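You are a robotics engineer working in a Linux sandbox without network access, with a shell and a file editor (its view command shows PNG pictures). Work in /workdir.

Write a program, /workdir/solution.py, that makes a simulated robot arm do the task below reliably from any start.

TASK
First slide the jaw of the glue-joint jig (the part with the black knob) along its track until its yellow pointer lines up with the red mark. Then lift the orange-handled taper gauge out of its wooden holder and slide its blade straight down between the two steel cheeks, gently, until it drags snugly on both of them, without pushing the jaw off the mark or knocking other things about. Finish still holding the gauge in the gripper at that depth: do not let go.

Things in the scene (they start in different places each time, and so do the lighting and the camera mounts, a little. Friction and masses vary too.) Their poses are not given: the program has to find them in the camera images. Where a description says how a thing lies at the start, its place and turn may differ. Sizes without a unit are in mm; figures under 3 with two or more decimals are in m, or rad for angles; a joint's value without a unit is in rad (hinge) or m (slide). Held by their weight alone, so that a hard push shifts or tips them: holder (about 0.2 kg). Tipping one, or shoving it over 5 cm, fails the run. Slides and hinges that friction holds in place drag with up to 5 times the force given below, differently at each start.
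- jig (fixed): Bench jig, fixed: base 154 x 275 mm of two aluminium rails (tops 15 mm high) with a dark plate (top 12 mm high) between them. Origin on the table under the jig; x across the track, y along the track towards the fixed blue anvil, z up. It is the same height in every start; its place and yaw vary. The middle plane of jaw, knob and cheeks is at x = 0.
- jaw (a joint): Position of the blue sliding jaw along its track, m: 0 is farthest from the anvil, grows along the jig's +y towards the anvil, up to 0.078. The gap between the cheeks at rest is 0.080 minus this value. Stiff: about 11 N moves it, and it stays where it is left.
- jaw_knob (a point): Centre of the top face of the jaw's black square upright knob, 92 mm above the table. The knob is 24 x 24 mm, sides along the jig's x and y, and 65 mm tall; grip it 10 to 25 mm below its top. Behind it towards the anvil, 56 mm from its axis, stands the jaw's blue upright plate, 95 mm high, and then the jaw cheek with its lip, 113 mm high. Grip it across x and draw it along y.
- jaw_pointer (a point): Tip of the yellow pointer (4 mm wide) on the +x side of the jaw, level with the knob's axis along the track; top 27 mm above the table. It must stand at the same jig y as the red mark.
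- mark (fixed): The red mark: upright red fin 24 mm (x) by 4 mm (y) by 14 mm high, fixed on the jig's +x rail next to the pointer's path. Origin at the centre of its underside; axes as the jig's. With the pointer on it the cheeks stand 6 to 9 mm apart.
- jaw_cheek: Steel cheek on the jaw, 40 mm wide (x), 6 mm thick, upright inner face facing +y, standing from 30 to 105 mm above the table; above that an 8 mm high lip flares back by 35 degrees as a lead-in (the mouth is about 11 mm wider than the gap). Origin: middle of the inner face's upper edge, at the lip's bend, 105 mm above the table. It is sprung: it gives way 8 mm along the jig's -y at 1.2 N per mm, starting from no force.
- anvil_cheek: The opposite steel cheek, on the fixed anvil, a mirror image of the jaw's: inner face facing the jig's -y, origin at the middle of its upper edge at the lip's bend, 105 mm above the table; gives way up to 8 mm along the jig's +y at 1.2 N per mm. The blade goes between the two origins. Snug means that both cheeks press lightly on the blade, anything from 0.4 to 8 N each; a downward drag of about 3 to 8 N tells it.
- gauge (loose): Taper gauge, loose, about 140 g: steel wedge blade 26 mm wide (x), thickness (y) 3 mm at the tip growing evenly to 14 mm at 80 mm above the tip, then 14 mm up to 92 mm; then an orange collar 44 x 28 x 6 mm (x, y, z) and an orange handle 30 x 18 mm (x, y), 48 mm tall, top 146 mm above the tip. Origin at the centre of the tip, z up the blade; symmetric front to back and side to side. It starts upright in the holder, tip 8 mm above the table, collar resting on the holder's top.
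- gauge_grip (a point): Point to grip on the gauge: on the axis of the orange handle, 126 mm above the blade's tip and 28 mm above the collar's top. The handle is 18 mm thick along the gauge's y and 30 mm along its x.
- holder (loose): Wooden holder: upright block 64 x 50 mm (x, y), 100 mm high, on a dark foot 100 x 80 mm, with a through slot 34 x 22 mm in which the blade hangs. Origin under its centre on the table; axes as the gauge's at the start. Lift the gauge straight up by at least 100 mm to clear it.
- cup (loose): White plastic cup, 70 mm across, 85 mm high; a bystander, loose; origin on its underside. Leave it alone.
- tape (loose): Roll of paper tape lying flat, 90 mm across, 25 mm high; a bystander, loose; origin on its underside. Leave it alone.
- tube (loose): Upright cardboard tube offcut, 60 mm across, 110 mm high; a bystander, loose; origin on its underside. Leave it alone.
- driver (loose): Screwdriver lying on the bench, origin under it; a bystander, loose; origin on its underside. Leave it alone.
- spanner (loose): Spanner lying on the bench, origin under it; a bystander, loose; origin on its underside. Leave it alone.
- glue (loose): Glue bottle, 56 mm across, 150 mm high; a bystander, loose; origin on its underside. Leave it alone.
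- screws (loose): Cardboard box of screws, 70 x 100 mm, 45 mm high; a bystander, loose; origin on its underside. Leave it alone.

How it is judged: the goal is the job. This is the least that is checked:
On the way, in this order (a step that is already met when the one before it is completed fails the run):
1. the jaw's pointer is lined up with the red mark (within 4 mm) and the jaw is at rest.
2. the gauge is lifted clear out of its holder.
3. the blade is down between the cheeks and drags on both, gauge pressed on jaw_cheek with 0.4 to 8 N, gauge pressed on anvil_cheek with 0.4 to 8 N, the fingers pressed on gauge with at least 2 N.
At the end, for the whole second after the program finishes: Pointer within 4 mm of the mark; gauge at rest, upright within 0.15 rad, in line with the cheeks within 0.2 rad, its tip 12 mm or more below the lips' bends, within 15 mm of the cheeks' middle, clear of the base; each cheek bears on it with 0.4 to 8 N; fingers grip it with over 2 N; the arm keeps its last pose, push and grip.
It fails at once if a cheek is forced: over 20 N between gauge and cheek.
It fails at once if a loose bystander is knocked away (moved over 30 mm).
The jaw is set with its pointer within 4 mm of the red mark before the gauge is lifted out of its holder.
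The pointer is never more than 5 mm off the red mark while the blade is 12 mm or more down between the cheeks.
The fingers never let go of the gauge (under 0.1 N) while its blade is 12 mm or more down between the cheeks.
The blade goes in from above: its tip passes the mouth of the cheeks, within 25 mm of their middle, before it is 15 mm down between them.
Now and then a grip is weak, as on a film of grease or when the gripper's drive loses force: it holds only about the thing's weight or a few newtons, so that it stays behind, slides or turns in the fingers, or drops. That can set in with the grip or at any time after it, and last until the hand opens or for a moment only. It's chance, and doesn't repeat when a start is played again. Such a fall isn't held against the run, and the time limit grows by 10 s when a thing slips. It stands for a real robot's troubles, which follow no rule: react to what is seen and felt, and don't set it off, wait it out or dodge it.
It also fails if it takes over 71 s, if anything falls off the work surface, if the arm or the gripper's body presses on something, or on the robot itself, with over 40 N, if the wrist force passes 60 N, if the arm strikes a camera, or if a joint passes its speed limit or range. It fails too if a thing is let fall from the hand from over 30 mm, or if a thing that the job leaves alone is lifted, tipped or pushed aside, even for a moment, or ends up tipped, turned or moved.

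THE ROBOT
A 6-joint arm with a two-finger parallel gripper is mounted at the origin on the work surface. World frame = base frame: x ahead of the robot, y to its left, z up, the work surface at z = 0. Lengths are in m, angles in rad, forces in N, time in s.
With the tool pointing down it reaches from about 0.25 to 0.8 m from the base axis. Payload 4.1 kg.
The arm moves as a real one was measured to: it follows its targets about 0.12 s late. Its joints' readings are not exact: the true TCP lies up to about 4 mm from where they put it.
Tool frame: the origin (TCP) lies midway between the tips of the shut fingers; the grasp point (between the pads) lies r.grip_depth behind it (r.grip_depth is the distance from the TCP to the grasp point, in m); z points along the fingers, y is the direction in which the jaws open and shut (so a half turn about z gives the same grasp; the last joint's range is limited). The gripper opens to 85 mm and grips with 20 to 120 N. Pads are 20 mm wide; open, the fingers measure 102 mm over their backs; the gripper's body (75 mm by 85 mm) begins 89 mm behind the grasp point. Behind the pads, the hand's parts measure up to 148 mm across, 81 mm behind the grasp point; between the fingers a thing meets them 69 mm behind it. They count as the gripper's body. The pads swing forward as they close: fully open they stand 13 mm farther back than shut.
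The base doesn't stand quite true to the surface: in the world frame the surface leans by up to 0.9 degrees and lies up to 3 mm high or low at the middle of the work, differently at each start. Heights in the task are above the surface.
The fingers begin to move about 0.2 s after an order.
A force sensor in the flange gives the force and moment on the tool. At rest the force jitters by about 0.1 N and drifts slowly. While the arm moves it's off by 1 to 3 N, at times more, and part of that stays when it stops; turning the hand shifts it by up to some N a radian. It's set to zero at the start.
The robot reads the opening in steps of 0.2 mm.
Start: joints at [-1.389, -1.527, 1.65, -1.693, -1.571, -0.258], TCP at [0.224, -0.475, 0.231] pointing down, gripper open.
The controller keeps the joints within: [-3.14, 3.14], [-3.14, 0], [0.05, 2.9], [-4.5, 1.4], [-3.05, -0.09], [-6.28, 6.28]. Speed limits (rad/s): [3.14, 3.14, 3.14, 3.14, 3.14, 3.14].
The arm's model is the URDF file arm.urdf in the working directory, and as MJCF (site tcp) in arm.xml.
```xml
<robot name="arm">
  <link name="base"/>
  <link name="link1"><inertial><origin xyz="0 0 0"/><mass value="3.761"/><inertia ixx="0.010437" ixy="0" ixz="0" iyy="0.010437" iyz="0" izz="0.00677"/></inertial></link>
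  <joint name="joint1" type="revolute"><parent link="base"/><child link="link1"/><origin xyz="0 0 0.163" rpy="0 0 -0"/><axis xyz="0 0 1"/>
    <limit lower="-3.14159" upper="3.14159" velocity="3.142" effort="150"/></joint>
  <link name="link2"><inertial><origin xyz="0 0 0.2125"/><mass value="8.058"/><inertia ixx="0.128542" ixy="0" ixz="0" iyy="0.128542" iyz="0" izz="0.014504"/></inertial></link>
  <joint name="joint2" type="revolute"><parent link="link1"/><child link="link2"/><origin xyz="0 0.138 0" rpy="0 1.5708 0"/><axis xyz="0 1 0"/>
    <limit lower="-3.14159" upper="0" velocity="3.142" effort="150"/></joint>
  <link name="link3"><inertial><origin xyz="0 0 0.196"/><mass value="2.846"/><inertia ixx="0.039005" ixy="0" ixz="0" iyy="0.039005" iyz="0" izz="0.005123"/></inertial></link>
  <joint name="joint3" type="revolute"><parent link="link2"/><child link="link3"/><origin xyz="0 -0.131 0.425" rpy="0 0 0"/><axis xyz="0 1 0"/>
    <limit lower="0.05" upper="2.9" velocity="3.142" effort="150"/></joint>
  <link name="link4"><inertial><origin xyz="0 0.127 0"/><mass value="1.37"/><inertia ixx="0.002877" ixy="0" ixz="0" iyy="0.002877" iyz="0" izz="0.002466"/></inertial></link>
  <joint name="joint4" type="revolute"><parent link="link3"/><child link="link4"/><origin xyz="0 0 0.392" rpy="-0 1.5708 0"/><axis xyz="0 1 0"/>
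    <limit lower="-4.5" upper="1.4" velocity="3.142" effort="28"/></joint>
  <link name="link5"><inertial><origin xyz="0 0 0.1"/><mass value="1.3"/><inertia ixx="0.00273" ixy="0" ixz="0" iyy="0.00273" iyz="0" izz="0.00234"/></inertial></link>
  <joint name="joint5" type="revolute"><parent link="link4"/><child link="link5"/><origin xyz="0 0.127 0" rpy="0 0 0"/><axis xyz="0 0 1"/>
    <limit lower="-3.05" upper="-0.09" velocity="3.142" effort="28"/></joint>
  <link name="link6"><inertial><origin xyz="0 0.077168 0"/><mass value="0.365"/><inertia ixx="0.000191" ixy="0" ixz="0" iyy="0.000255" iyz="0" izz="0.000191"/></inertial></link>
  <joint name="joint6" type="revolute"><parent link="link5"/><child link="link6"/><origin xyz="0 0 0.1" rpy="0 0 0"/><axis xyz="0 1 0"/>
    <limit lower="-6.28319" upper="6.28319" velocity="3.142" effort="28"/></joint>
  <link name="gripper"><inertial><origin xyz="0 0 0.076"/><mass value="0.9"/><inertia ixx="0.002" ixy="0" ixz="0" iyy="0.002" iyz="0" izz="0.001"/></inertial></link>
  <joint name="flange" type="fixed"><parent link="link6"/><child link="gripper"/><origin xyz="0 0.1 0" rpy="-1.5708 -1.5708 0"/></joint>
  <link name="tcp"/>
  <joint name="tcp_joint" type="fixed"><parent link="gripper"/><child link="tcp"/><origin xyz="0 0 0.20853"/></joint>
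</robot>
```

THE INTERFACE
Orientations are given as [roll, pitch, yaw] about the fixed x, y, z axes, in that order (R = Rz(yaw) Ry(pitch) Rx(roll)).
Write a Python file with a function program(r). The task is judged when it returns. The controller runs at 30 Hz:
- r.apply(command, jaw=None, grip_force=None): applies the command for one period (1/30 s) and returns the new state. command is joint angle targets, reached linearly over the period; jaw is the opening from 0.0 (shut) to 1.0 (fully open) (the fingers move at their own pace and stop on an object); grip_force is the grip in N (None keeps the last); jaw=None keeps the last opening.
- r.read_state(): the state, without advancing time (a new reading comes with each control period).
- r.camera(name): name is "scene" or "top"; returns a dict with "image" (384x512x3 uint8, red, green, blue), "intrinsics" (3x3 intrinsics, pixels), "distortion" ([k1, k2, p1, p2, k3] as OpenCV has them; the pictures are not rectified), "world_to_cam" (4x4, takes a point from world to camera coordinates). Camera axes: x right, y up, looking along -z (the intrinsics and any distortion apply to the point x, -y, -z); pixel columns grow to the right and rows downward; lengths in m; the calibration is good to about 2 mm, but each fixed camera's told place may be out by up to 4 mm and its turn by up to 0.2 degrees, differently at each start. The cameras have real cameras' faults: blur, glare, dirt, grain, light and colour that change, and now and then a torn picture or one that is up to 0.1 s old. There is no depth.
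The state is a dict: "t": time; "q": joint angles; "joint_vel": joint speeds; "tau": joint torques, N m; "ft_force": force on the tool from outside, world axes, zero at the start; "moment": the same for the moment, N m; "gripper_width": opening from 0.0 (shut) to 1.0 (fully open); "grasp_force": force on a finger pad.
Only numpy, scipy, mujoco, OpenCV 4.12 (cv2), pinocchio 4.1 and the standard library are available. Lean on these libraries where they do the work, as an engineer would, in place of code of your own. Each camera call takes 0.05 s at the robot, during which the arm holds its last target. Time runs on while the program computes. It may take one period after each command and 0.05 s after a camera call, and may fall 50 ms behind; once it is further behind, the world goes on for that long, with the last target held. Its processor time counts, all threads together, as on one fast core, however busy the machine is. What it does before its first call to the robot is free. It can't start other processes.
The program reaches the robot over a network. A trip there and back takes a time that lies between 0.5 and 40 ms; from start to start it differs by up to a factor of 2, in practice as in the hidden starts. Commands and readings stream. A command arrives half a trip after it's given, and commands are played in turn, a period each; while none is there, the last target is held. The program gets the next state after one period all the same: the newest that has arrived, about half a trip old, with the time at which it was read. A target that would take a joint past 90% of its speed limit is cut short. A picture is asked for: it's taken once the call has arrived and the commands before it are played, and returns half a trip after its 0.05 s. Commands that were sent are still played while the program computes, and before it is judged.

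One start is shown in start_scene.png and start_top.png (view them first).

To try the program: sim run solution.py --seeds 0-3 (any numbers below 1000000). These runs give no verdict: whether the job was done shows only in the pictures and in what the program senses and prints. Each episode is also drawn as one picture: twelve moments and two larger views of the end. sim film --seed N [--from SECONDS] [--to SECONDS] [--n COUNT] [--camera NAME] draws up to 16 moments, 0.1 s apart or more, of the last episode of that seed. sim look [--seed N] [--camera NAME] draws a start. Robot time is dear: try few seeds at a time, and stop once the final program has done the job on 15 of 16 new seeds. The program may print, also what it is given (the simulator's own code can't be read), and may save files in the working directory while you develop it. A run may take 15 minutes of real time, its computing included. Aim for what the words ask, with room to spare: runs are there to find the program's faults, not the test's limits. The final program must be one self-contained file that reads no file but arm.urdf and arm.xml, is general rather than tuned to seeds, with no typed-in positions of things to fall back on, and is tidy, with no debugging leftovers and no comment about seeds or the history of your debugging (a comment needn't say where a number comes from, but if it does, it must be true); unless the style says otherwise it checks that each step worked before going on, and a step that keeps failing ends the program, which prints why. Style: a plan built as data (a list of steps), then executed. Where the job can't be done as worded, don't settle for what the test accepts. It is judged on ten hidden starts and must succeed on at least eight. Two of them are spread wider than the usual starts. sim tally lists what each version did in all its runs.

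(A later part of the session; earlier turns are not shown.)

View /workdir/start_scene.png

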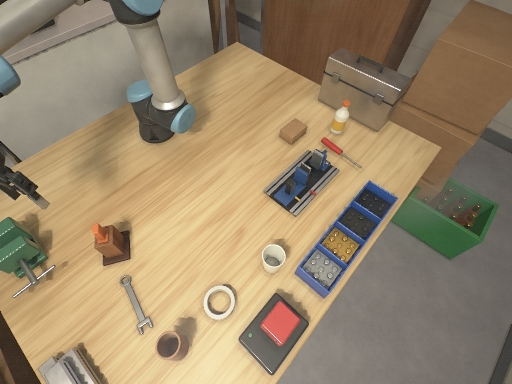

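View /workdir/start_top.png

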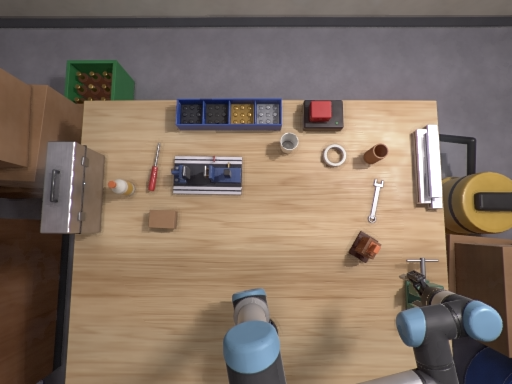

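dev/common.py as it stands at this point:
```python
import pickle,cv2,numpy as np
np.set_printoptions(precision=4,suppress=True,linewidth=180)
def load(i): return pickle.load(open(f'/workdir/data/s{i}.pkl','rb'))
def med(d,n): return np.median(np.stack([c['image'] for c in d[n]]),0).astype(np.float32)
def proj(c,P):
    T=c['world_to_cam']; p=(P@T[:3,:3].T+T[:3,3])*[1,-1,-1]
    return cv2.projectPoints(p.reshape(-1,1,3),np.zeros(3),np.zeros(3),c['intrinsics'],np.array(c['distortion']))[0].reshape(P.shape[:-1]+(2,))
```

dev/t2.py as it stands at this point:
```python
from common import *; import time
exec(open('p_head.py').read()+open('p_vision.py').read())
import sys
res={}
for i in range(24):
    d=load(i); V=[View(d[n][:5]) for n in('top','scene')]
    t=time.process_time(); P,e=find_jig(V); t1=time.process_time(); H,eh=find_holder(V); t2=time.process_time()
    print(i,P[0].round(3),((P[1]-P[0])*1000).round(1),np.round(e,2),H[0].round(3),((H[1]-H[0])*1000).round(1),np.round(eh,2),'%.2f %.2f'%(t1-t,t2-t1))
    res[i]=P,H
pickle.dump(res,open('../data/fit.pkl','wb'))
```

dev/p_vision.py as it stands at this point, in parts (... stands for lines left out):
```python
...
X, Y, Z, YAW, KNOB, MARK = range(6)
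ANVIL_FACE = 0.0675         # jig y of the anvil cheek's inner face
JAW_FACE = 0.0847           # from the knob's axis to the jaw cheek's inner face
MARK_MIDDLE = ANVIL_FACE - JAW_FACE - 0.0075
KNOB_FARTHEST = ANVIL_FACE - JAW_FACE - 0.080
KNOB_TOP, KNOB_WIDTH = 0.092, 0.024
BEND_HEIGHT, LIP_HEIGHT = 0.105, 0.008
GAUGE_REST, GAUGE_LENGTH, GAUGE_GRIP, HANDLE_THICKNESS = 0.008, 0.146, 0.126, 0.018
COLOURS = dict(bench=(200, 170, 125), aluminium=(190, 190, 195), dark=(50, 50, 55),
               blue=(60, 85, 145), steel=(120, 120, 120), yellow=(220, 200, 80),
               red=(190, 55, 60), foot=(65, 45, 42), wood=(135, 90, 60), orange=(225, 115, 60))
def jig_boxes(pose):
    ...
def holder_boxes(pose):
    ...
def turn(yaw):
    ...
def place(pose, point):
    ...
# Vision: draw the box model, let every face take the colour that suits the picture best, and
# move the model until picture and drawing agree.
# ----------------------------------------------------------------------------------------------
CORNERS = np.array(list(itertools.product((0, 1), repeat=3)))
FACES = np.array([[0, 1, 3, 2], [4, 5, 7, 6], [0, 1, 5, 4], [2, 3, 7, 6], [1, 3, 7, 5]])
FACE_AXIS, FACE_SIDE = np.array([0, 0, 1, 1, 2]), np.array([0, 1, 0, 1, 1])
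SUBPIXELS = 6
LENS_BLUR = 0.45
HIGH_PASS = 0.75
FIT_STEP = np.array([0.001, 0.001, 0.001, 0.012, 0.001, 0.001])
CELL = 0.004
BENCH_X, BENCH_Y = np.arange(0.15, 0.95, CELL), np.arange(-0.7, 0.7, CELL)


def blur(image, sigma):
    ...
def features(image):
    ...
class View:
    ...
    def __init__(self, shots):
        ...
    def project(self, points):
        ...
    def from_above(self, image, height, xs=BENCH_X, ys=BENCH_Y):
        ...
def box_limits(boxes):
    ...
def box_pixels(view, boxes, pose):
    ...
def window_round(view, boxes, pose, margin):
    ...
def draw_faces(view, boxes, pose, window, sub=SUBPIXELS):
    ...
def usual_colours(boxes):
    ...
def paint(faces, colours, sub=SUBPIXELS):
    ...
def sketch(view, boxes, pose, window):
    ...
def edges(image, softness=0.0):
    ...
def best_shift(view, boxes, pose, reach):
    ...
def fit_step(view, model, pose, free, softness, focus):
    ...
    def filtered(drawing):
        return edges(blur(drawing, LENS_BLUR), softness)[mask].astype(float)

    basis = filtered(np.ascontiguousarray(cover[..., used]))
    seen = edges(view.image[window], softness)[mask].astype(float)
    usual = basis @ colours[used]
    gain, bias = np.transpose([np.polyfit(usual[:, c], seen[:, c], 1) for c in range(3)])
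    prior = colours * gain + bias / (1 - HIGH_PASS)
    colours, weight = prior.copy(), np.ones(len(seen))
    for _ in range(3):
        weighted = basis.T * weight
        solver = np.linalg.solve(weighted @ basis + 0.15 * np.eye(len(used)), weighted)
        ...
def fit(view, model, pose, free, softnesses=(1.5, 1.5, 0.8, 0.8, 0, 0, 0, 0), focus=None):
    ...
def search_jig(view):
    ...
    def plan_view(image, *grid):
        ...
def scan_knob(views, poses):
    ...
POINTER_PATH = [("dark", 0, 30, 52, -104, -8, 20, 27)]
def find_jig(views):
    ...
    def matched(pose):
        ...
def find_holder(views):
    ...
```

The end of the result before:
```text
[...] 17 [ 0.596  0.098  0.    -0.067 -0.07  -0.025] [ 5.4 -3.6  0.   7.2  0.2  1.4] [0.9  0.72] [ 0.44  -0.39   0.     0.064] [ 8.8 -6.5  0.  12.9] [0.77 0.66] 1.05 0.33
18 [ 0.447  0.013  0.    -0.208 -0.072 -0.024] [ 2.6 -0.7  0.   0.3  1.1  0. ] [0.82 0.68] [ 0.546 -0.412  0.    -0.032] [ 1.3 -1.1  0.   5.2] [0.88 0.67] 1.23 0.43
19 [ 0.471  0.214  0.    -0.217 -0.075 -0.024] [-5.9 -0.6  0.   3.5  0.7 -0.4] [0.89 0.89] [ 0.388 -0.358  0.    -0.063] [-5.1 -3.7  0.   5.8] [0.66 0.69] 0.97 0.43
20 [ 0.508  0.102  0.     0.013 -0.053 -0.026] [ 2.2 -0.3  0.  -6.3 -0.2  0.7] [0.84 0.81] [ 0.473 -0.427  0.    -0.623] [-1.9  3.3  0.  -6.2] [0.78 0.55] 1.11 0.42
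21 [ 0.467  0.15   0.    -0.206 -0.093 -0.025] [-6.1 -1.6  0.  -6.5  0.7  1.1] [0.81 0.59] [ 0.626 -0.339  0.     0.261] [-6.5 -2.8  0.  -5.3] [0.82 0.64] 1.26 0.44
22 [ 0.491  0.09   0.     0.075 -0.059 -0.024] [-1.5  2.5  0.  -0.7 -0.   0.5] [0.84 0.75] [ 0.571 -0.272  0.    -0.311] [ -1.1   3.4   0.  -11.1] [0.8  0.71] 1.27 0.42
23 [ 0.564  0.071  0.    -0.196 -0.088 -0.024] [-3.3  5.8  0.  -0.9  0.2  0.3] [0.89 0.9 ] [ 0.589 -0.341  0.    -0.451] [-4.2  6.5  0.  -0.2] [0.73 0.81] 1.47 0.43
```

```bash
cd /workdir/dev; cat > e1_body.py <<'E'
import pickle
DT=1/30
class Arm:
    def __init__(s,r):
        s.r=r; s.m=pin.buildModelFromUrdf('arm.urdf'); s.d=s.m.createData(); s.f=s.m.getFrameId('tcp')
        s.st=r.read_state(); s.q=np.array(s.st['q']); T=s.fk(s.q); s.pos=T.translation.copy(); s.yaw=np.arctan2(T.rotation[1,0],T.rotation[0,0]); s.log=[]; s.tag=''; s.jaw=None; s.gf=None
    def fk(s,q):
        pin.framesForwardKinematics(s.m,s.d,np.array(q)); return s.d.oMf[s.f].copy()
    def tick(s):
        G=pin.SE3(turn(s.yaw)@np.diag([1.,-1,-1]),s.pos.copy())
        for _ in range(3):
            e=pin.log6(s.fk(s.q).inverse()*G).vector
            s.q=s.q+np.linalg.solve(pin.computeFrameJacobian(s.m,s.d,s.q,s.f),e)
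        s.st=s.r.apply(s.q,jaw=s.jaw,grip_force=s.gf)
        s.log.append(dict(s.st,tag=s.tag,cmd=s.pos.copy(),yaw=s.yaw,tcp=s.fk(s.st['q']).translation.copy()))
    def wait(s,t):
        for _ in range(int(t/DT)): s.tick()
    def move(s,p,T,yaw=None):
        p0,y0=s.pos.copy(),s.yaw; yaw=y0 if yaw is None else yaw; n=int(T/DT)
        for i in range(1,n+1):
            u=i/n; u=u**3*(10-15*u+6*u*u); s.pos=p0+(p-p0)*u; s.yaw=y0+(yaw-y0)*u; s.tick()
    def F(s): return np.array(s.st['ft_force'])
    def tare(s):
        f=[]
        for _ in range(6): s.tick(); f.append(s.F())
        return np.mean(f,0)
    def probe(s,d,v,dist,lim):
        f0=s.tare()
        for _ in range(int(dist/v/DT)):
            s.pos=s.pos+d*v*DT; s.tick()
            if -(s.F()-f0)@d>lim: break
        p=s.log[-1]['tcp']; s.wait(.5); return p
def program(r):
    a=Arm(r); print(a.pos,a.yaw)
    V=[View([r.camera(n) for _ in range(5)]) for n in('top','scene')]
    P,e=find_jig(V); H,_=find_holder(V); J=np.mean(P,0); Hh=np.mean(H,0); print(P,H,r.read_state()['t'])
    shots={}
    def snap(k): shots[k]={n:[r.camera(n) for _ in range(3)] for n in('top','scene')}
    R=turn(J[YAW]); k=J[KNOB]
    near=lambda y: y+np.pi*np.round((a.yaw-y)/np.pi)
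    a.jaw=0; a.gf=20; a.tag='go'
    a.move(place(J,[0,k,.2]),2.5,near(J[YAW]+np.pi/2)); a.move(place(J,[0,k,.104]),1.); a.wait(.3)
    a.tag='top'; p=a.probe(-R[:,2],.006,.025,5); print('top',(p-J[:3])@R); J[Z]=p[2]-.092
    a.tag='m';a.move(a.pos+[0,0,.008],.4); a.move(place(J,[0,k-.034,.1]),.6); a.move(place(J,[0,k-.034,.082]),.5); a.wait(.2)
    a.tag='side'; p=a.probe(R[:,1],.008,.025,5); print('side',(p-J[:3])@R-[0,k-.022,0]); J[:3]+=R[:,1]*((p-J[:3])@R[:,1]-(k-.022))
    a.tag='m'; a.move(a.pos-R[:,1]*.006,.3); a.jaw=.65; a.move(place(J,[0,k-.03,.058]),.9); a.move(place(J,[0,k,.058]),.7); a.wait(.2)
    f0=a.tare(); a.tag='grip'; a.jaw=0
    for i in range(60):
        a.pos=a.pos+R[:,0]*np.clip(((a.F()-f0)@R[:,0])*.0008,-.02,.02)*DT; a.tick()
    print('grip',(a.pos-J[:3])@R); J[:3]+=R[:,0]*((a.pos-J[:3])@R[:,0])
    a.gf=100; a.tag='firm'; a.wait(.6); snap('held')
    a.tag='draw'; y=0; D=J[MARK]-k
    while y<D:
        f=(a.F()-f0)@R; v=min(.025,.004+y*3)
        if abs(f[1])>50: break
        y+=v*DT; a.pos=a.pos+R@[f[0]*.0004,v,f[2]*.0004]*DT; a.tick()
    a.tag='hold'; a.wait(.6); snap('drawn'); a.jaw=.65; a.tag='open'; a.wait(.8); a.tag='m'
    a.move(a.pos+[0,0,.15],1); snap('up'); Hh[:3]+=J[:3]-np.mean(P,0)[:3]
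    a.move(place(Hh,[0,0,.21]),2,near(Hh[YAW])); snap('away'); a.move(place(Hh,[0,0,.134-.0188]),1.2); a.wait(.2); snap('pre')
    a.tag='ggrip'; a.gf=60; a.jaw=0; a.wait(1.2); snap('ggrip'); a.tag='lift'; a.move(a.pos+[0,0,.15],1.5); a.wait(.5); snap('lifted')
    a.tag='carry'; c=ANVIL_FACE-(ANVIL_FACE-JAW_FACE-J[MARK])/2; h=.126-.0188
    a.move(place(J,[0,c,.158+h]),2.2,near(J[YAW])); a.move(place(J,[0,c,.125+h]),.7); a.wait(.5); snap('over'); f0=a.tare(); a.tag='ins'
    for i in range(int(.092/.02/DT)):
        f=(a.F()-f0)@R
        if f[2]>8: break
        a.pos=a.pos+R@[0,0,-.02]*DT; a.tick()
    a.tag='end'; a.wait(1); snap('end')
    a.tag='wig'; p=a.pos.copy()
    for y in(.0015,-.0015,0): a.move(p+R[:,1]*y,.5); a.wait(.4)
    pickle.dump(dict(log=a.log,shots=shots,J=J,P=P,H=H,Hh=Hh),open('data/e1_%d.pkl'%(P[0][0]*1000),'wb'))
E
cat p_head.py p_vision.py e1_body.py > e1.py; cd ..; sim run dev/e1.py --seeds 1-2 --film; ls data | grep e1; python -c "import matplotlib"
```

```text
seed 1: ran (46.78 s, 1.35 s of it while the program computed)
  peaks (forces smoothed over 0.04 s; joint_speed as a share of its limit): {'wrist_N': 15.27, 'joint_speed': 0.68}
  printed:
    [ 0.22351658 -0.4750297   0.23114968] -1.1309963255468152
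    (array([ 0.63688113,  0.09322777,  0.        ,  0.22417275, -0.07826132,
           -0.0261098 ]), array([ 0.64132461,  0.08607399,  0.        ,  0.22557071, -0.07941805,
           -0.02920949])) (array([ 0.41830822, -0.27361407,  0.        ,  0.20801544]), array([ 0.42266492, -0.27968748,  0.        ,  0.20474778])) 2.1083
    top [ 8.61052436e-05 -7.88702802e-02  9.04794457e-02]
    side [-1.66612858e-05 -8.48142430e-04  8.20380098e-02]
    grip [-0.00105629 -0.07883968  0.058     ]
seed 2: ran (47.63 s, 0.92 s of it while the program computed)
  peaks (forces smoothed over 0.04 s; joint_speed as a share of its limit): {'wrist_N': 46.37, 'joint_speed': 0.56}
  printed:
    [ 0.2235229  -0.47501715  0.23114262] -1.1309843248116882
    (array([ 0.64518803,  0.14422428,  0.        , -0.2053463 , -0.09529731,
           -0.02421666]), array([ 0.63815471,  0.14623094,  0.        , -0.19850911, -0.09512053,
           -0.02522294])) (array([ 0.48748707, -0.35461077,  0.        , -0.76498536]), array([ 0.4858259 , -0.35386881,  0.        , -0.75529406])) 1.8083
    top [ 7.27679561e-05 -9.52191467e-02  9.20963456e-02]
    side [ 1.99912275e-05 -1.75191404e-03  8.20168818e-02]
    grip [-0.005531   -0.09520892  0.058     ]
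seed 1 drawn, picture: /workdir/pics/film_26_1.png
seed 2 drawn, picture: /workdir/pics/film_26_2.png
2 run
e1_636.pkl
e1_645.pkl
Traceback (most recent call last):
  File "<string>", line 1, in <module>
    import matplotlib
ModuleNotFoundError: No module named 'matplotlib'
```

View /workdir/pics/film_26_1.png

```bash
cd /workdir/dev; cat > plot.py <<'E'
from common import *; import sys
from scipy.spatial.transform import Rotation
def plot(log,yaw,out,t0=0,t1=1e9):
    log=[l for l in log if t0<=l['t']<=t1]
    R=Rotation.from_euler('z',yaw).as_matrix()
    t=np.array([l['t'] for l in log]); g=lambda k: np.array([l[k] for l in log])
    rows=[('F',g('ft_force')@R),('F clip',np.clip(g('ft_force')@R,-8,8)),('M clip',np.clip(g('moment')@R,-2,2)),('cmd-tcp mm',np.clip((g('cmd')-g('tcp'))@R*1000,-5,5)),('tcp',g('tcp')@R*1000-(g('tcp')@R*1000).mean(0)),('width mm,grasp',np.c_[g('gripper_width')*85,g('grasp_force')])]
    W,H=1900,220; im=np.full((H*len(rows),W,3),255,np.uint8); x=(60+(t-t[0])/(t[-1]-t[0])*(W-70)).astype(int)
    for i in range(len(log)):
        if i==0 or log[i]['tag']!=log[i-1]['tag']:
            cv2.line(im,(x[i],0),(x[i],H*len(rows)),(200,200,200)); cv2.putText(im,'%s %.1f'%(log[i]['tag'],t[i]),(x[i],12+12*(i%4)),0,.4,(0,0,0))
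    for k,(n,v) in enumerate(rows):
        lo,hi=v.min(),v.max()+1e-6; f=lambda a:(k*H+H-10-(a-lo)/(hi-lo)*(H-20))
        st=10**np.floor(np.log10((hi-lo)/2.5))
        st*=1 if (hi-lo)/st<12 else 2
        for a in np.arange(np.ceil(lo/st)*st,hi,st):
            cv2.line(im,(60,int(f(a))),(W,int(f(a))),(230,230,230)); cv2.putText(im,'%.3g'%round(a,6),(5,int(f(a))+4),0,.4,(0,0,0))
        cv2.putText(im,n,(70,k*H+70),0,.6,(0,0,0))
        for c,col in zip(v.T,((0,0,255),(0,160,0),(255,0,0))): cv2.polylines(im,[np.c_[x,f(c)].astype(np.int32)],False,col,1,cv2.LINE_AA)
    cv2.imwrite(out,im)
if __name__=='__main__':
    d=pickle.load(open(sys.argv[1],'rb')); plot(d['log'],d['J'][3],sys.argv[2],*map(float,sys.argv[3:]))
E
python plot.py ../data/e1_636.pkl /tmp/p1.png; python plot.py ../data/e1_645.pkl /tmp/p2.png
```

View /tmp/p1.png

View /tmp/p2.png

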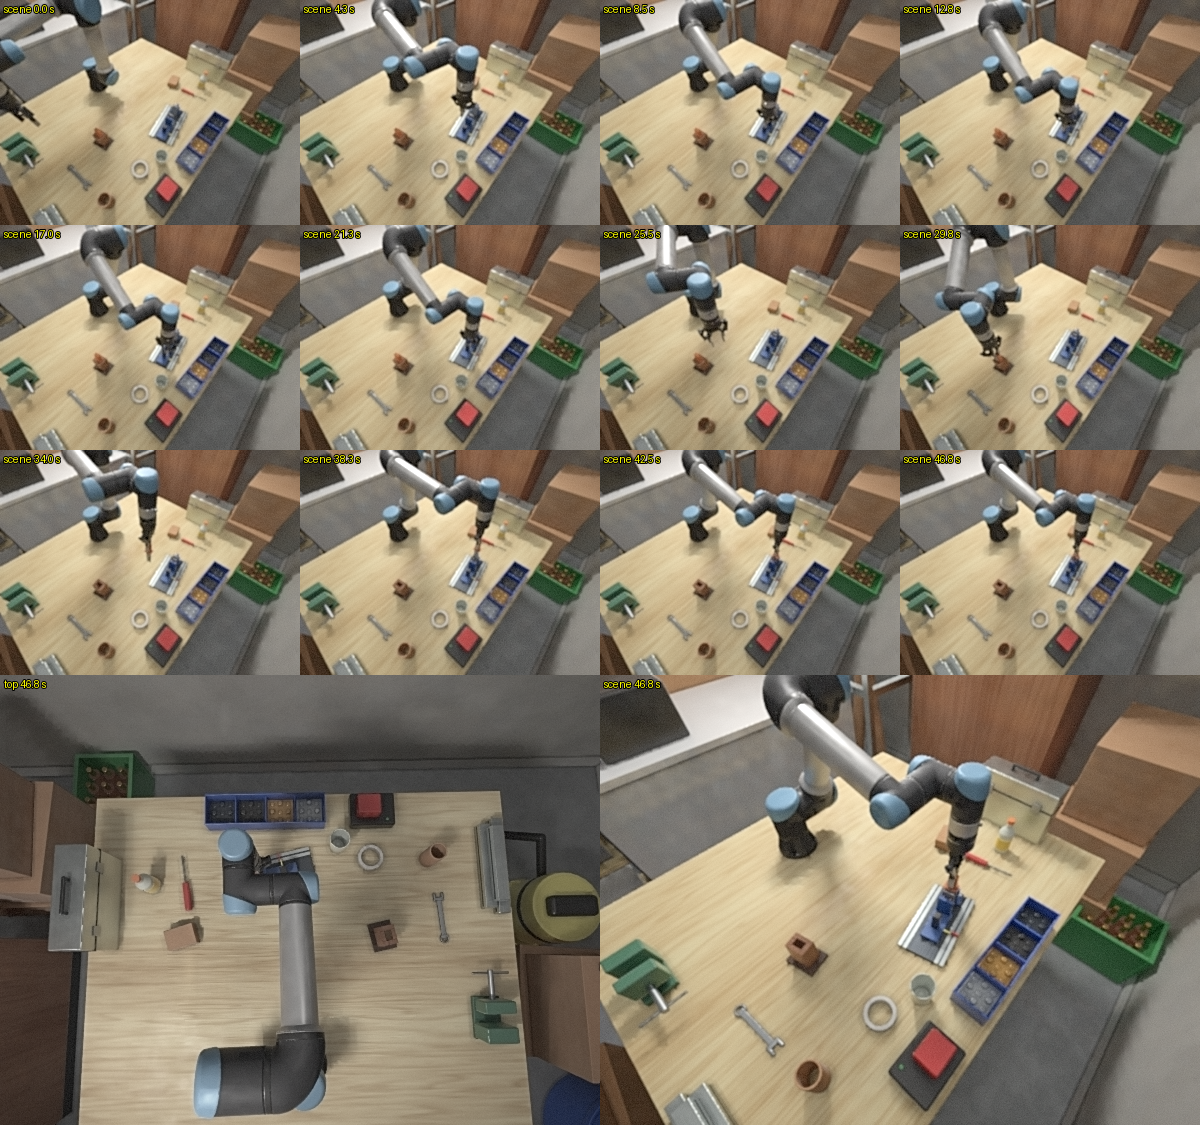

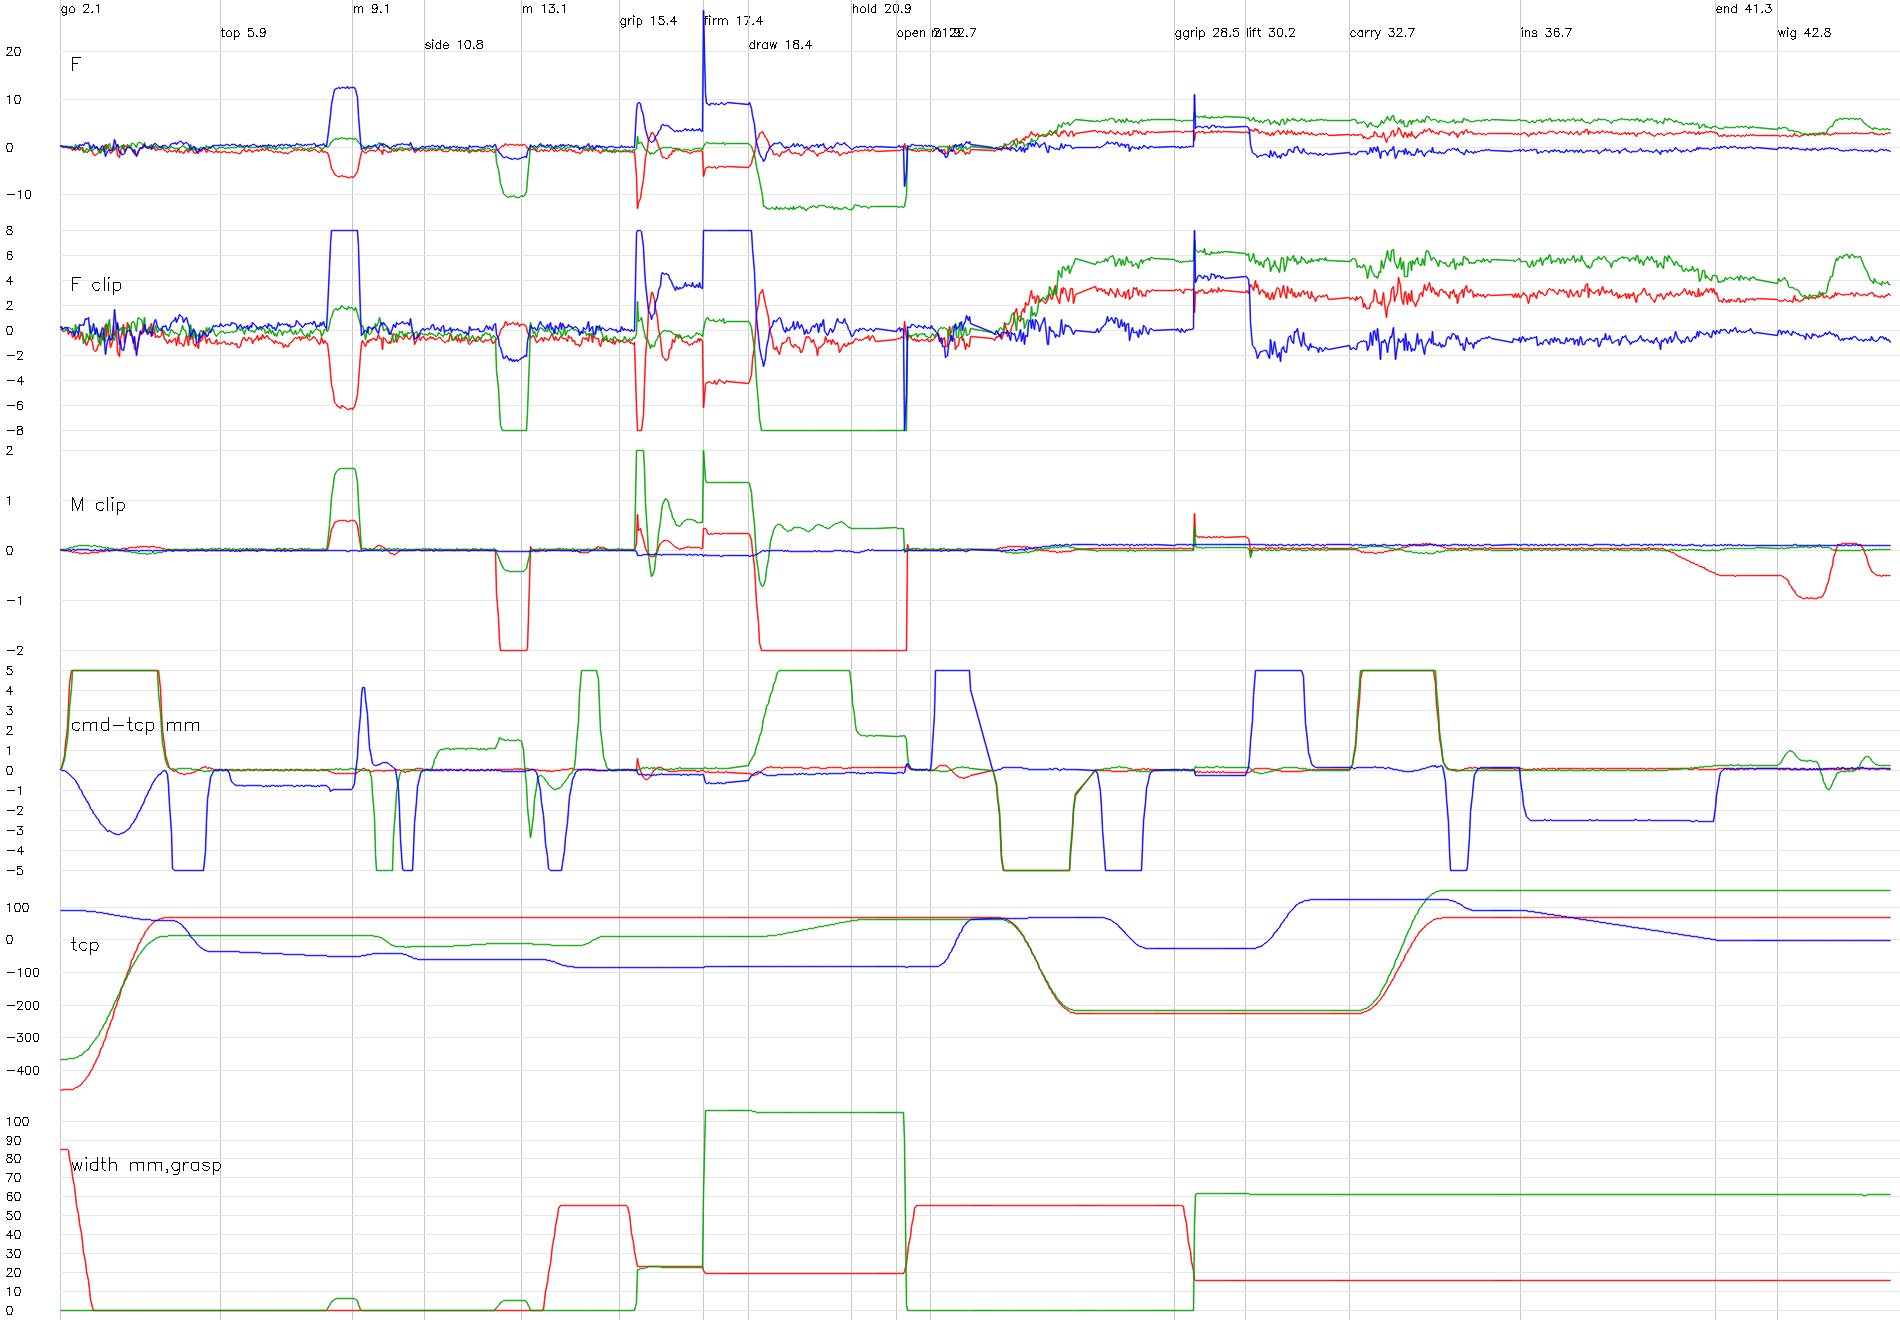

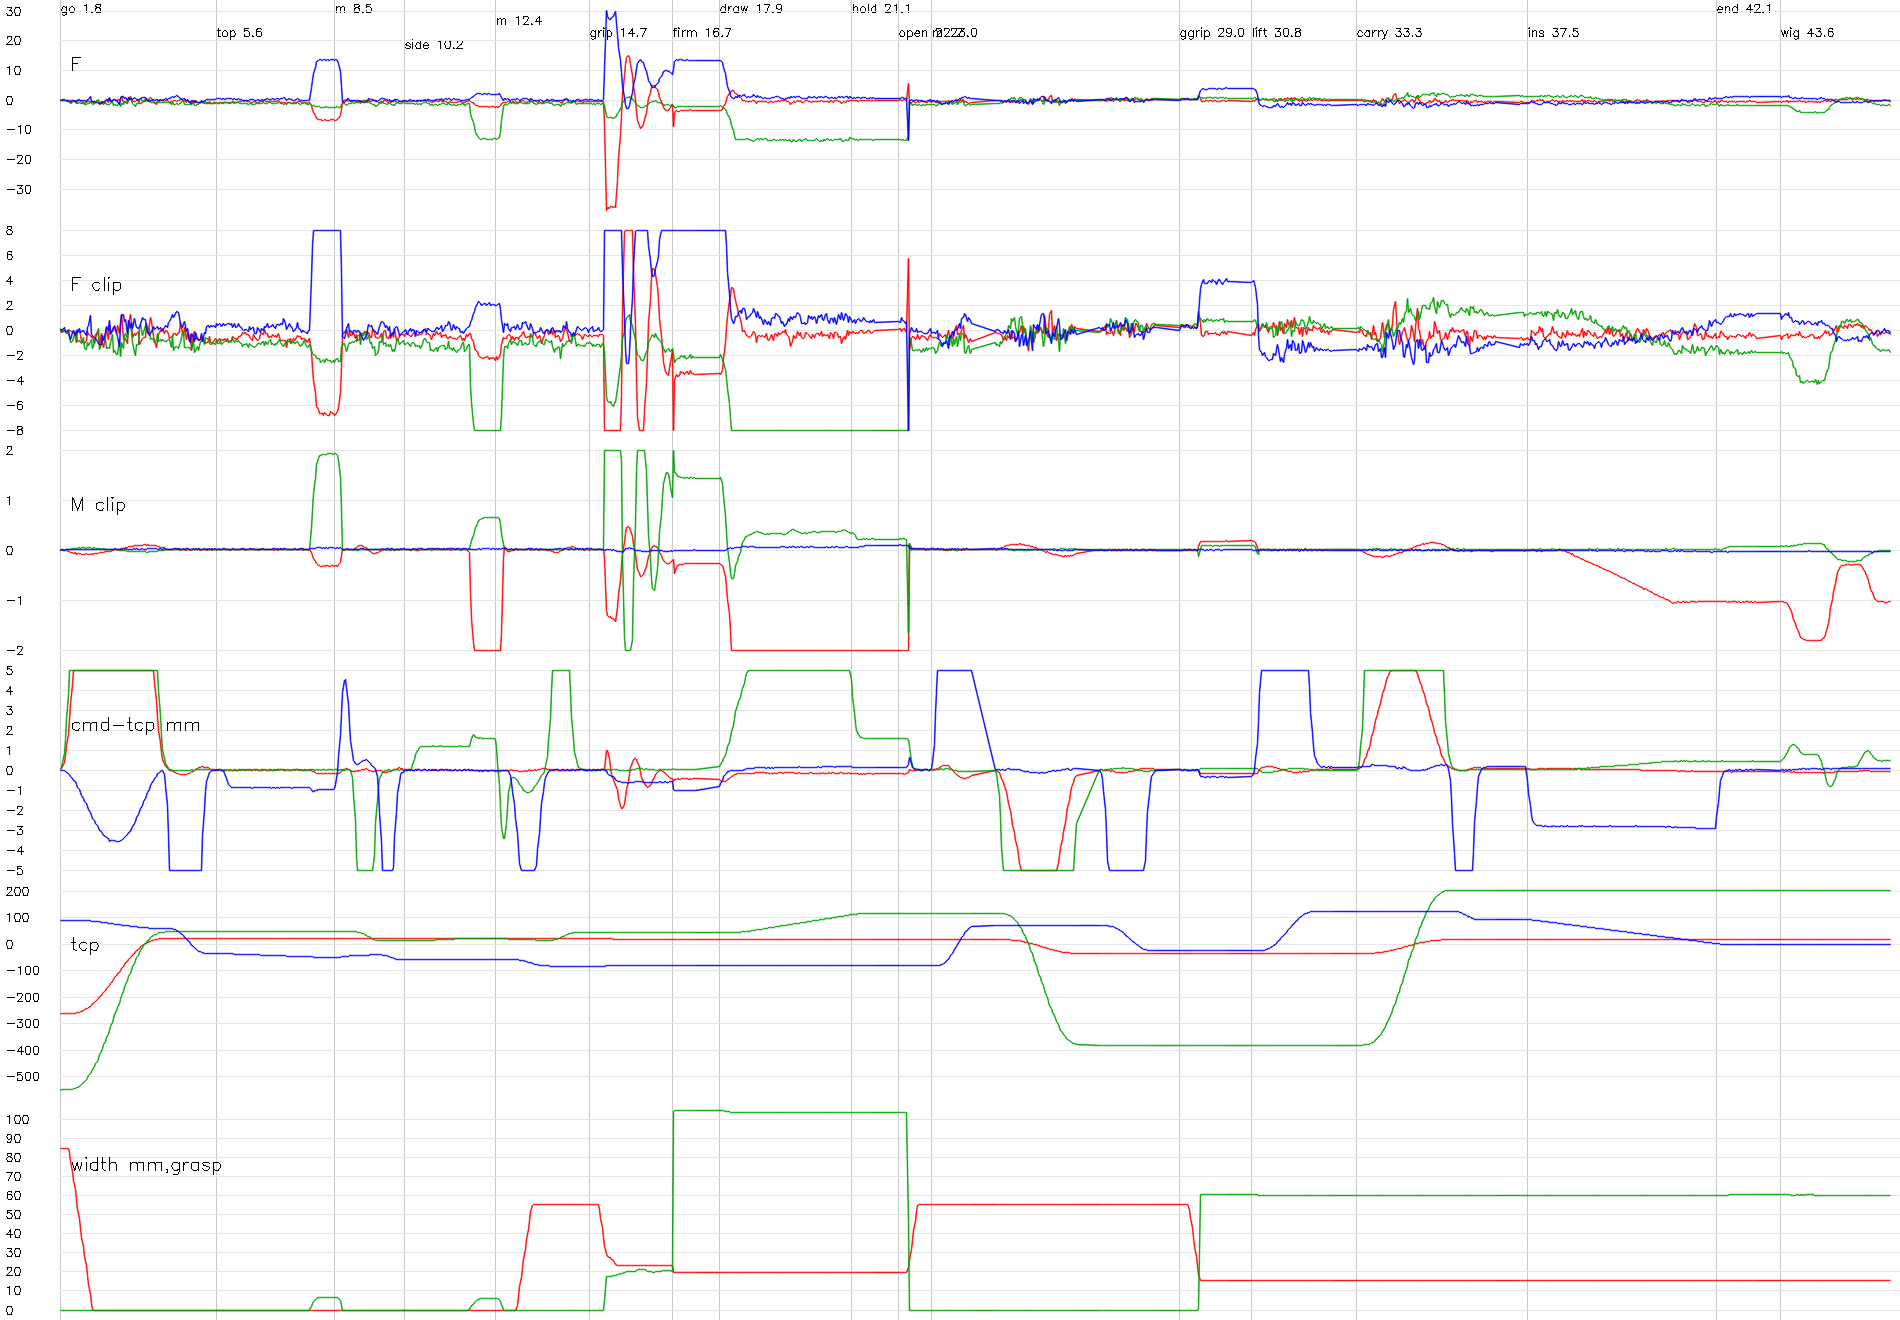

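```bash
cd /workdir/dev; cat > t3.py <<'E'
from common import *
exec(open('p_head.py').read()+open('p_vision.py').read())
rows=[]
for f in('636','645'):
  d=pickle.load(open(f'../data/e1_{f}.pkl','rb'))
  for ci,n in enumerate(('top','scene')):
    row=[]
    for k in ('drawn','up','away','pre','lifted','over','end'):
        v=View(d['shots'][k][n])
        c=place(d['J'],[0,0,.06]) if k in('drawn','up','away') else place(d['Hh'],[0,0,.12 if k=='pre' else .2]) if k in('pre','lifted') else place(d['J'],[0,.06,.15])
        row.append(cv2.resize(cv2.getRectSubPix(v.image,(90,90),v.project(c)),(285,285),interpolation=cv2.INTER_CUBIC))
        if k in('drawn','up','away','lifted'):
            p=d['P'][ci].copy(); p[KNOB]=p[MARK]-.002
            q,e=fit(v,jig_boxes,p,[KNOB],(.8,.8,0,0,0)); q2,e2=fit(v,jig_boxes,p,[KNOB],(.8,.8,0,0,0),focus=[("dark",0,34,52,-40,-10,21,27)])
            print(f,n,k,'%.1f %.2f  %.1f %.2f'%((q[KNOB]-p[MARK])*1000,e,(q2[KNOB]-p[MARK])*1000,e2),'moved %.1f'%((q2[KNOB]-d['P'][ci][KNOB])*1000))
    rows.append(np.hstack(row))
  L=d['log']; R=turn(d['J'][3]); a=[l for l in L if l['tag']=='firm'][-1]; b=[l for l in L if l['tag']=='hold'][-1]
  print('tcp moved',(b['tcp']-a['tcp'])@R*1000,(b['cmd']-a['cmd'])@R*1000)
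  for tag in('grip','firm','ggrip','end'):
    l=[l for l in L if l['tag']==tag][-1]; print(tag,l['gripper_width']*85,l['grasp_force'])
  for l in [l for l in L if l['tag']=='wig'][::4]: print((l['tcp']@R*1000)[1].round(2),(l['moment']@R),(l['ft_force']@R))
cv2.imwrite('/tmp/s.png',np.vstack(rows)[...,::-1].clip(0,255).astype(np.uint8))
E
python t3.py
```

View /tmp/s.png

```text
636 top drawn -3.1 0.29  -8.9 0.45 moved 43.2
636 top up -1.5 0.19  -9.9 -0.01 moved 42.3
636 top away -2.1 0.83  -2.1 0.91 moved 50.0
636 top lifted -2.1 0.83  -2.1 0.91 moved 50.0
636 scene drawn -0.4 0.54  -0.7 0.73 moved 49.5
636 scene up -0.2 0.77  -0.4 0.73 moved 49.8
636 scene away -0.3 0.79  -0.5 0.73 moved 49.7
636 scene lifted -0.3 0.79  -0.4 0.73 moved 49.8
tcp moved [-0.1618 50.1763  0.1859] [ 0.0621 51.8033  0.7006]
grip 22.93208430913349 22.66567200422287
firm 19.587822014051522 105.52016752772033
ggrip 15.765807962529273 61.46852374076843
end 15.765807962529273 60.964683294296265
6.07 [-0.5132  0.0293  0.0893] [ 2.4675  3.7494 -0.4173]
6.1 [-0.5292  0.0342  0.0995] [ 2.2984  4.0691 -0.1281]
6.4 [-0.6311  0.0394  0.0962] [ 2.2897  3.4475 -0.1628]
6.95 [-0.8197  0.0437  0.1023] [ 2.76    3.3216 -0.2098]
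7.3 [-0.933   0.0477  0.0939] [ 2.2422  2.9926 -0.4351]
7.35 [-0.9629  0.063   0.0975] [ 2.5419  2.7816 -0.7727]
7.36 [-0.9583  0.0539  0.0954] [ 2.6473  2.6519 -0.696 ]
7.35 [-0.9648  0.0617  0.0902] [ 2.68    2.7793 -0.471 ]
7.18 [-0.9201  0.0534  0.0893] [ 2.9882  2.8976 -0.4   ]
6.43 [-0.634   0.0449  0.0958] [ 2.6063  3.7849 -0.2952]
5.35 [-0.1584 -0.0072  0.0843] [ 2.6367  4.816  -0.276 ]
4.92 [ 0.106  -0.0031  0.0998] [ 2.888   5.8614 -0.7372]
4.89 [ 0.1393 -0.0037  0.0931] [ 2.8539  5.9729 -0.7028]
4.87 [ 0.1316 -0.0077  0.0929] [ 2.8717  5.9642 -0.5943]
4.88 [ 0.1298 -0.0019  0.1001] [ 2.9603  5.888  -0.6116]
5.02 [0.0695 0.0004 0.0917] [ 2.7818  5.6507 -0.7587]
5.43 [-0.2106  0.0014  0.0936] [ 2.7654  4.5787 -0.8155]
5.91 [-0.4451  0.0058  0.0853] [ 2.9495  3.7043 -0.8109]
6.06 [-0.5041  0.0084  0.0864] [ 2.6968  3.7254 -0.7868]
6.08 [-0.5127  0.0118  0.0848] [ 2.6177  3.6915 -0.7557]
6.09 [-0.5037  0.0132  0.0821] [ 2.7823  3.6344 -0.9756]
645 top drawn -2.8 0.27  -4.8 0.09 moved 66.3
645 top up -2.9 0.17  4.3 0.10 moved 75.4
645 top away -1.5 0.85  -1.4 0.92 moved 69.7
645 top lifted -1.5 0.85  -1.4 0.91 moved 69.7
645 scene drawn -0.4 0.71  -0.5 0.90 moved 69.4
645 scene up -0.5 0.79  -0.7 0.90 moved 69.2
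645 scene away -0.4 0.82  -0.5 0.90 moved 69.4
645 scene lifted -0.5 0.81  -0.5 0.89 moved 69.4
tcp moved [-0.0094 69.3964  1.1095] [ 0.2366 70.97    2.2553]
grip 23.170960187353632 20.569472014904022
firm 19.587822014051522 104.98828138865065
ggrip 15.288056206088992 60.62742590904236
end 15.288056206088992 60.388625264167786
332.54 [-1.0367  0.0722 -0.0233] [-0.4089 -1.8043  1.3356]
332.53 [-1.054   0.0819 -0.0243] [-0.4404 -1.8525  1.3363]
332.77 [-1.227   0.0803 -0.0234] [-0.3953 -2.3304  1.0382]
333.26 [-1.5548  0.0964 -0.0329] [-0.2904 -3.6531  0.7096]
333.62 [-1.7633  0.1177 -0.0367] [-0.6107 -4.116   0.7816]
333.69 [-1.8021  0.1262 -0.0276] [-0.4823 -4.0234  0.6552]
333.68 [-1.812   0.1301 -0.0327] [-0.4476 -4.0897  0.4259]
333.69 [-1.8127  0.1234 -0.0283] [-0.4889 -4.061   0.6802]
333.53 [-1.7519  0.1016 -0.0283] [-0.1831 -4.004   0.5537]
332.93 [-1.3293 -0.022  -0.035 ] [-0.4415 -2.5309  0.3189]
331.89 [-0.6631 -0.1302 -0.0316] [ 0.1623 -0.8315 -0.4528]
331.37 [-0.3393 -0.1971 -0.0289] [ 0.3413  0.269  -0.7174]
331.32 [-0.2948 -0.2175 -0.0213] [ 0.3089  0.8016 -0.8344]
331.3 [-0.3048 -0.222  -0.0298] [ 0.2864  0.639  -0.7727]
331.3 [-0.2929 -0.2189 -0.0264] [ 0.4974  0.8189 -0.546 ]
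331.45 [-0.3468 -0.1743 -0.0347] [ 0.4261  0.4092 -0.6795]
331.82 [-0.6026 -0.1066 -0.0313] [ 0.1081 -0.3463 -0.6535]
332.31 [-0.9091 -0.0409 -0.0365] [-0.4443 -1.2244 -0.2781]
332.48 [-1.0244 -0.0152 -0.0334] [-0.2571 -1.5715 -0.1467]
332.51 [-1.0432 -0.0139 -0.0264] [-0.2781 -1.6483  0.1065]
332.49 [-1.0375 -0.0075 -0.0278] [-0.0866 -1.773  -0.3625]
```

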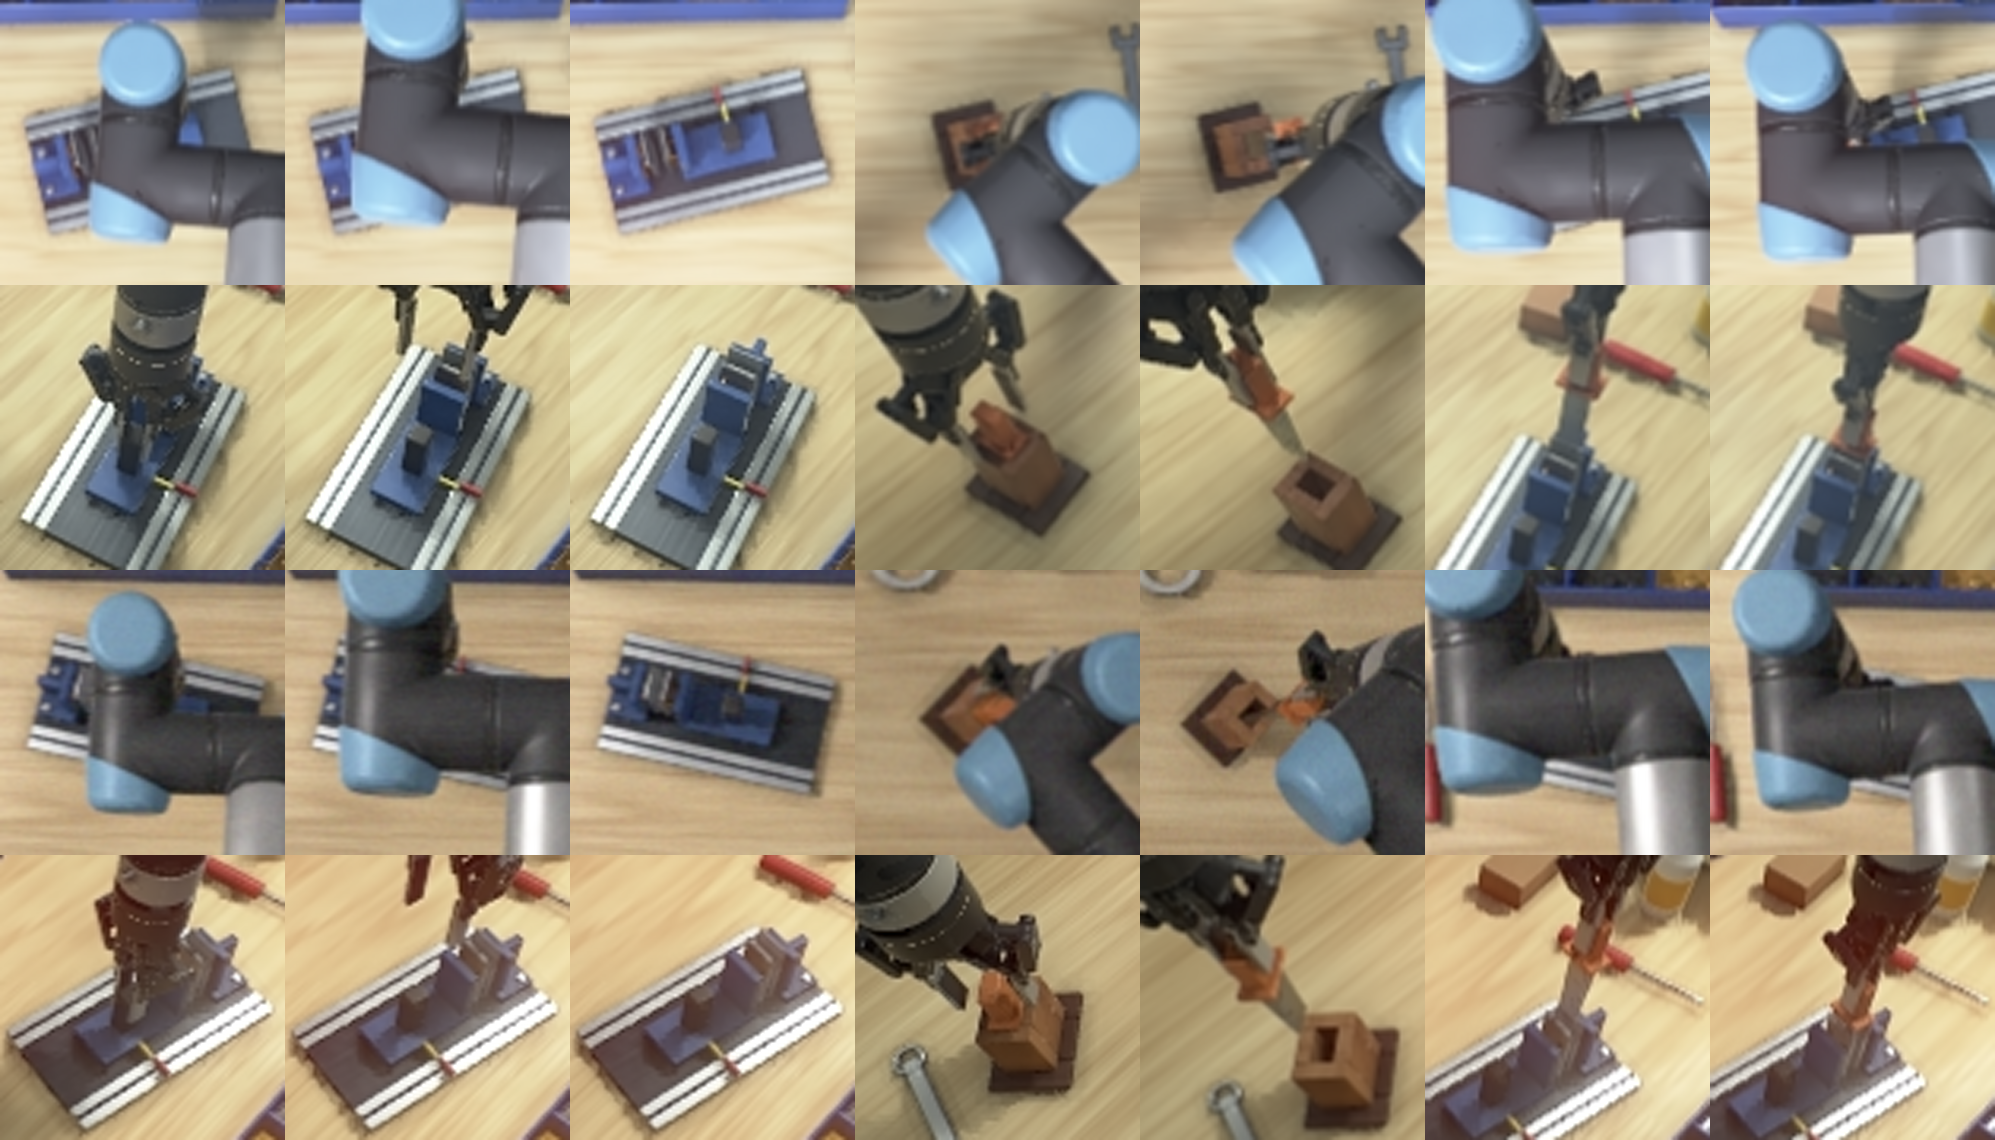

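```bash
cd /workdir/dev; cat > t4.py <<'E'
from common import *
from scipy.spatial.transform import Rotation
for f in('636','645'):
  d=pickle.load(open(f'../data/e1_{f}.pkl','rb')); R=Rotation.from_euler('z',d['J'][3]).as_matrix()
  for tag in('top','side','wig'):
    L=[l for l in d['log'] if l['tag']==tag]; F=np.array([l['ft_force'] for l in L])@R; M=np.array([l['moment'] for l in L])@R
    print(f,tag,np.polyfit(M[:,0],F[:,1],1)[0]**-1,np.polyfit(M[:,1],F[:,0],1)[0]**-1)
src=open('p_head.py').read()+open('p_vision.py').read()
res=pickle.load(open('../data/fit.pkl','rb'))
VV={i:[View(load(i)[n][:5]) for n in('top','scene')] for i in range(24) if not exec(src,globals())}
for ridge in(.15,.5,1.5,5):
  for psf in (.3,.45):
    exec(src.replace('0.15 * np.eye',f'{ridge} * np.eye').replace('LENS_BLUR = 0.45',f'LENS_BLUR = {psf}'))
    o=[]
    for i in range(24):
        P=[]
        for v,p in zip(VV[i],res[i][0]):
            p=p.copy();p[MARK]=MARK_MIDDLE; P.append(fit(v,jig_boxes,p,[0,1,3,4,5],(.8,.8,0,0,0,0))[0])
        o.append([P[0][MARK],P[1][MARK],P[1][MARK]-P[0][MARK],P[1][KNOB]-P[0][KNOB]])
    o=np.array(o)*1000; print(ridge,psf,o.mean(0),o.std(0),o.min(0),o.max(0))
E
export OMP_NUM_THREADS=1 OPENBLAS_NUM_THREADS=1; python t4.py
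```

```text
636 top 0.3138060826762677 -0.30133704353720475
636 side 0.3157192934435607 -0.35148482064246617
636 wig 0.35692487650726795 -0.19628148376427118
645 top 0.23725789450836862 -0.3146987835426737
645 side 0.2984102481339756 -0.36236944583749425
645 wig 0.3139986150844118 -0.40927364524908827
0.15 0.3 [-24.7536 -24.4289   0.3247   0.2324] [0.9257 1.0798 1.012  0.6022] [-26.4541 -26.4558  -1.7377  -1.1035] [-22.6377 -22.6467   2.3614   1.2128]
0.15 0.45 [-24.8036 -24.4994   0.3043   0.0262] [0.9286 1.0816 0.831  0.6504] [-26.3468 -26.3482  -1.1864  -1.2554] [-22.7362 -22.7676   2.206    1.1444]
0.5 0.3 [-24.7308 -24.5843   0.1464   0.2115] [0.8806 1.0794 0.9975 0.6275] [-26.1732 -26.8259  -1.6135  -1.2459] [-22.7166 -22.8383   2.3078   1.2675]
0.5 0.45 [-24.8063 -24.6293   0.1769   0.122 ] [0.9143 1.0808 0.9202 0.663 ] [-26.2837 -26.9608  -1.136   -1.1564] [-22.7588 -23.0186   2.2302   1.1416]
1.5 0.3 [-24.7123 -24.7961  -0.0838   0.2241] [0.8871 1.0317 0.973  0.5888] [-26.2059 -27.0544  -1.4996  -1.1515] [-22.6164 -22.984    1.99     1.3077]
1.5 0.45 [-24.7896 -24.8555  -0.0658   0.1473] [0.9017 0.9607 0.8828 0.6993] [-26.2775 -26.8079  -1.425   -1.2981] [-22.9328 -23.3896   2.0841   1.1619]
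5 0.3 [-24.7676 -25.1073  -0.3397   0.2172] [0.882  0.9945 0.9706 0.5671] [-26.2419 -26.9163  -1.9655  -0.8846] [-22.7079 -23.2822   1.4933   1.1628]
5 0.45 [-24.8514 -25.1679  -0.3165   0.2271] [0.879  1.0021 0.8559 0.644 ] [-26.2447 -27.3224  -1.9742  -1.2486] [-22.9238 -23.3766   1.1812   1.3182]
```

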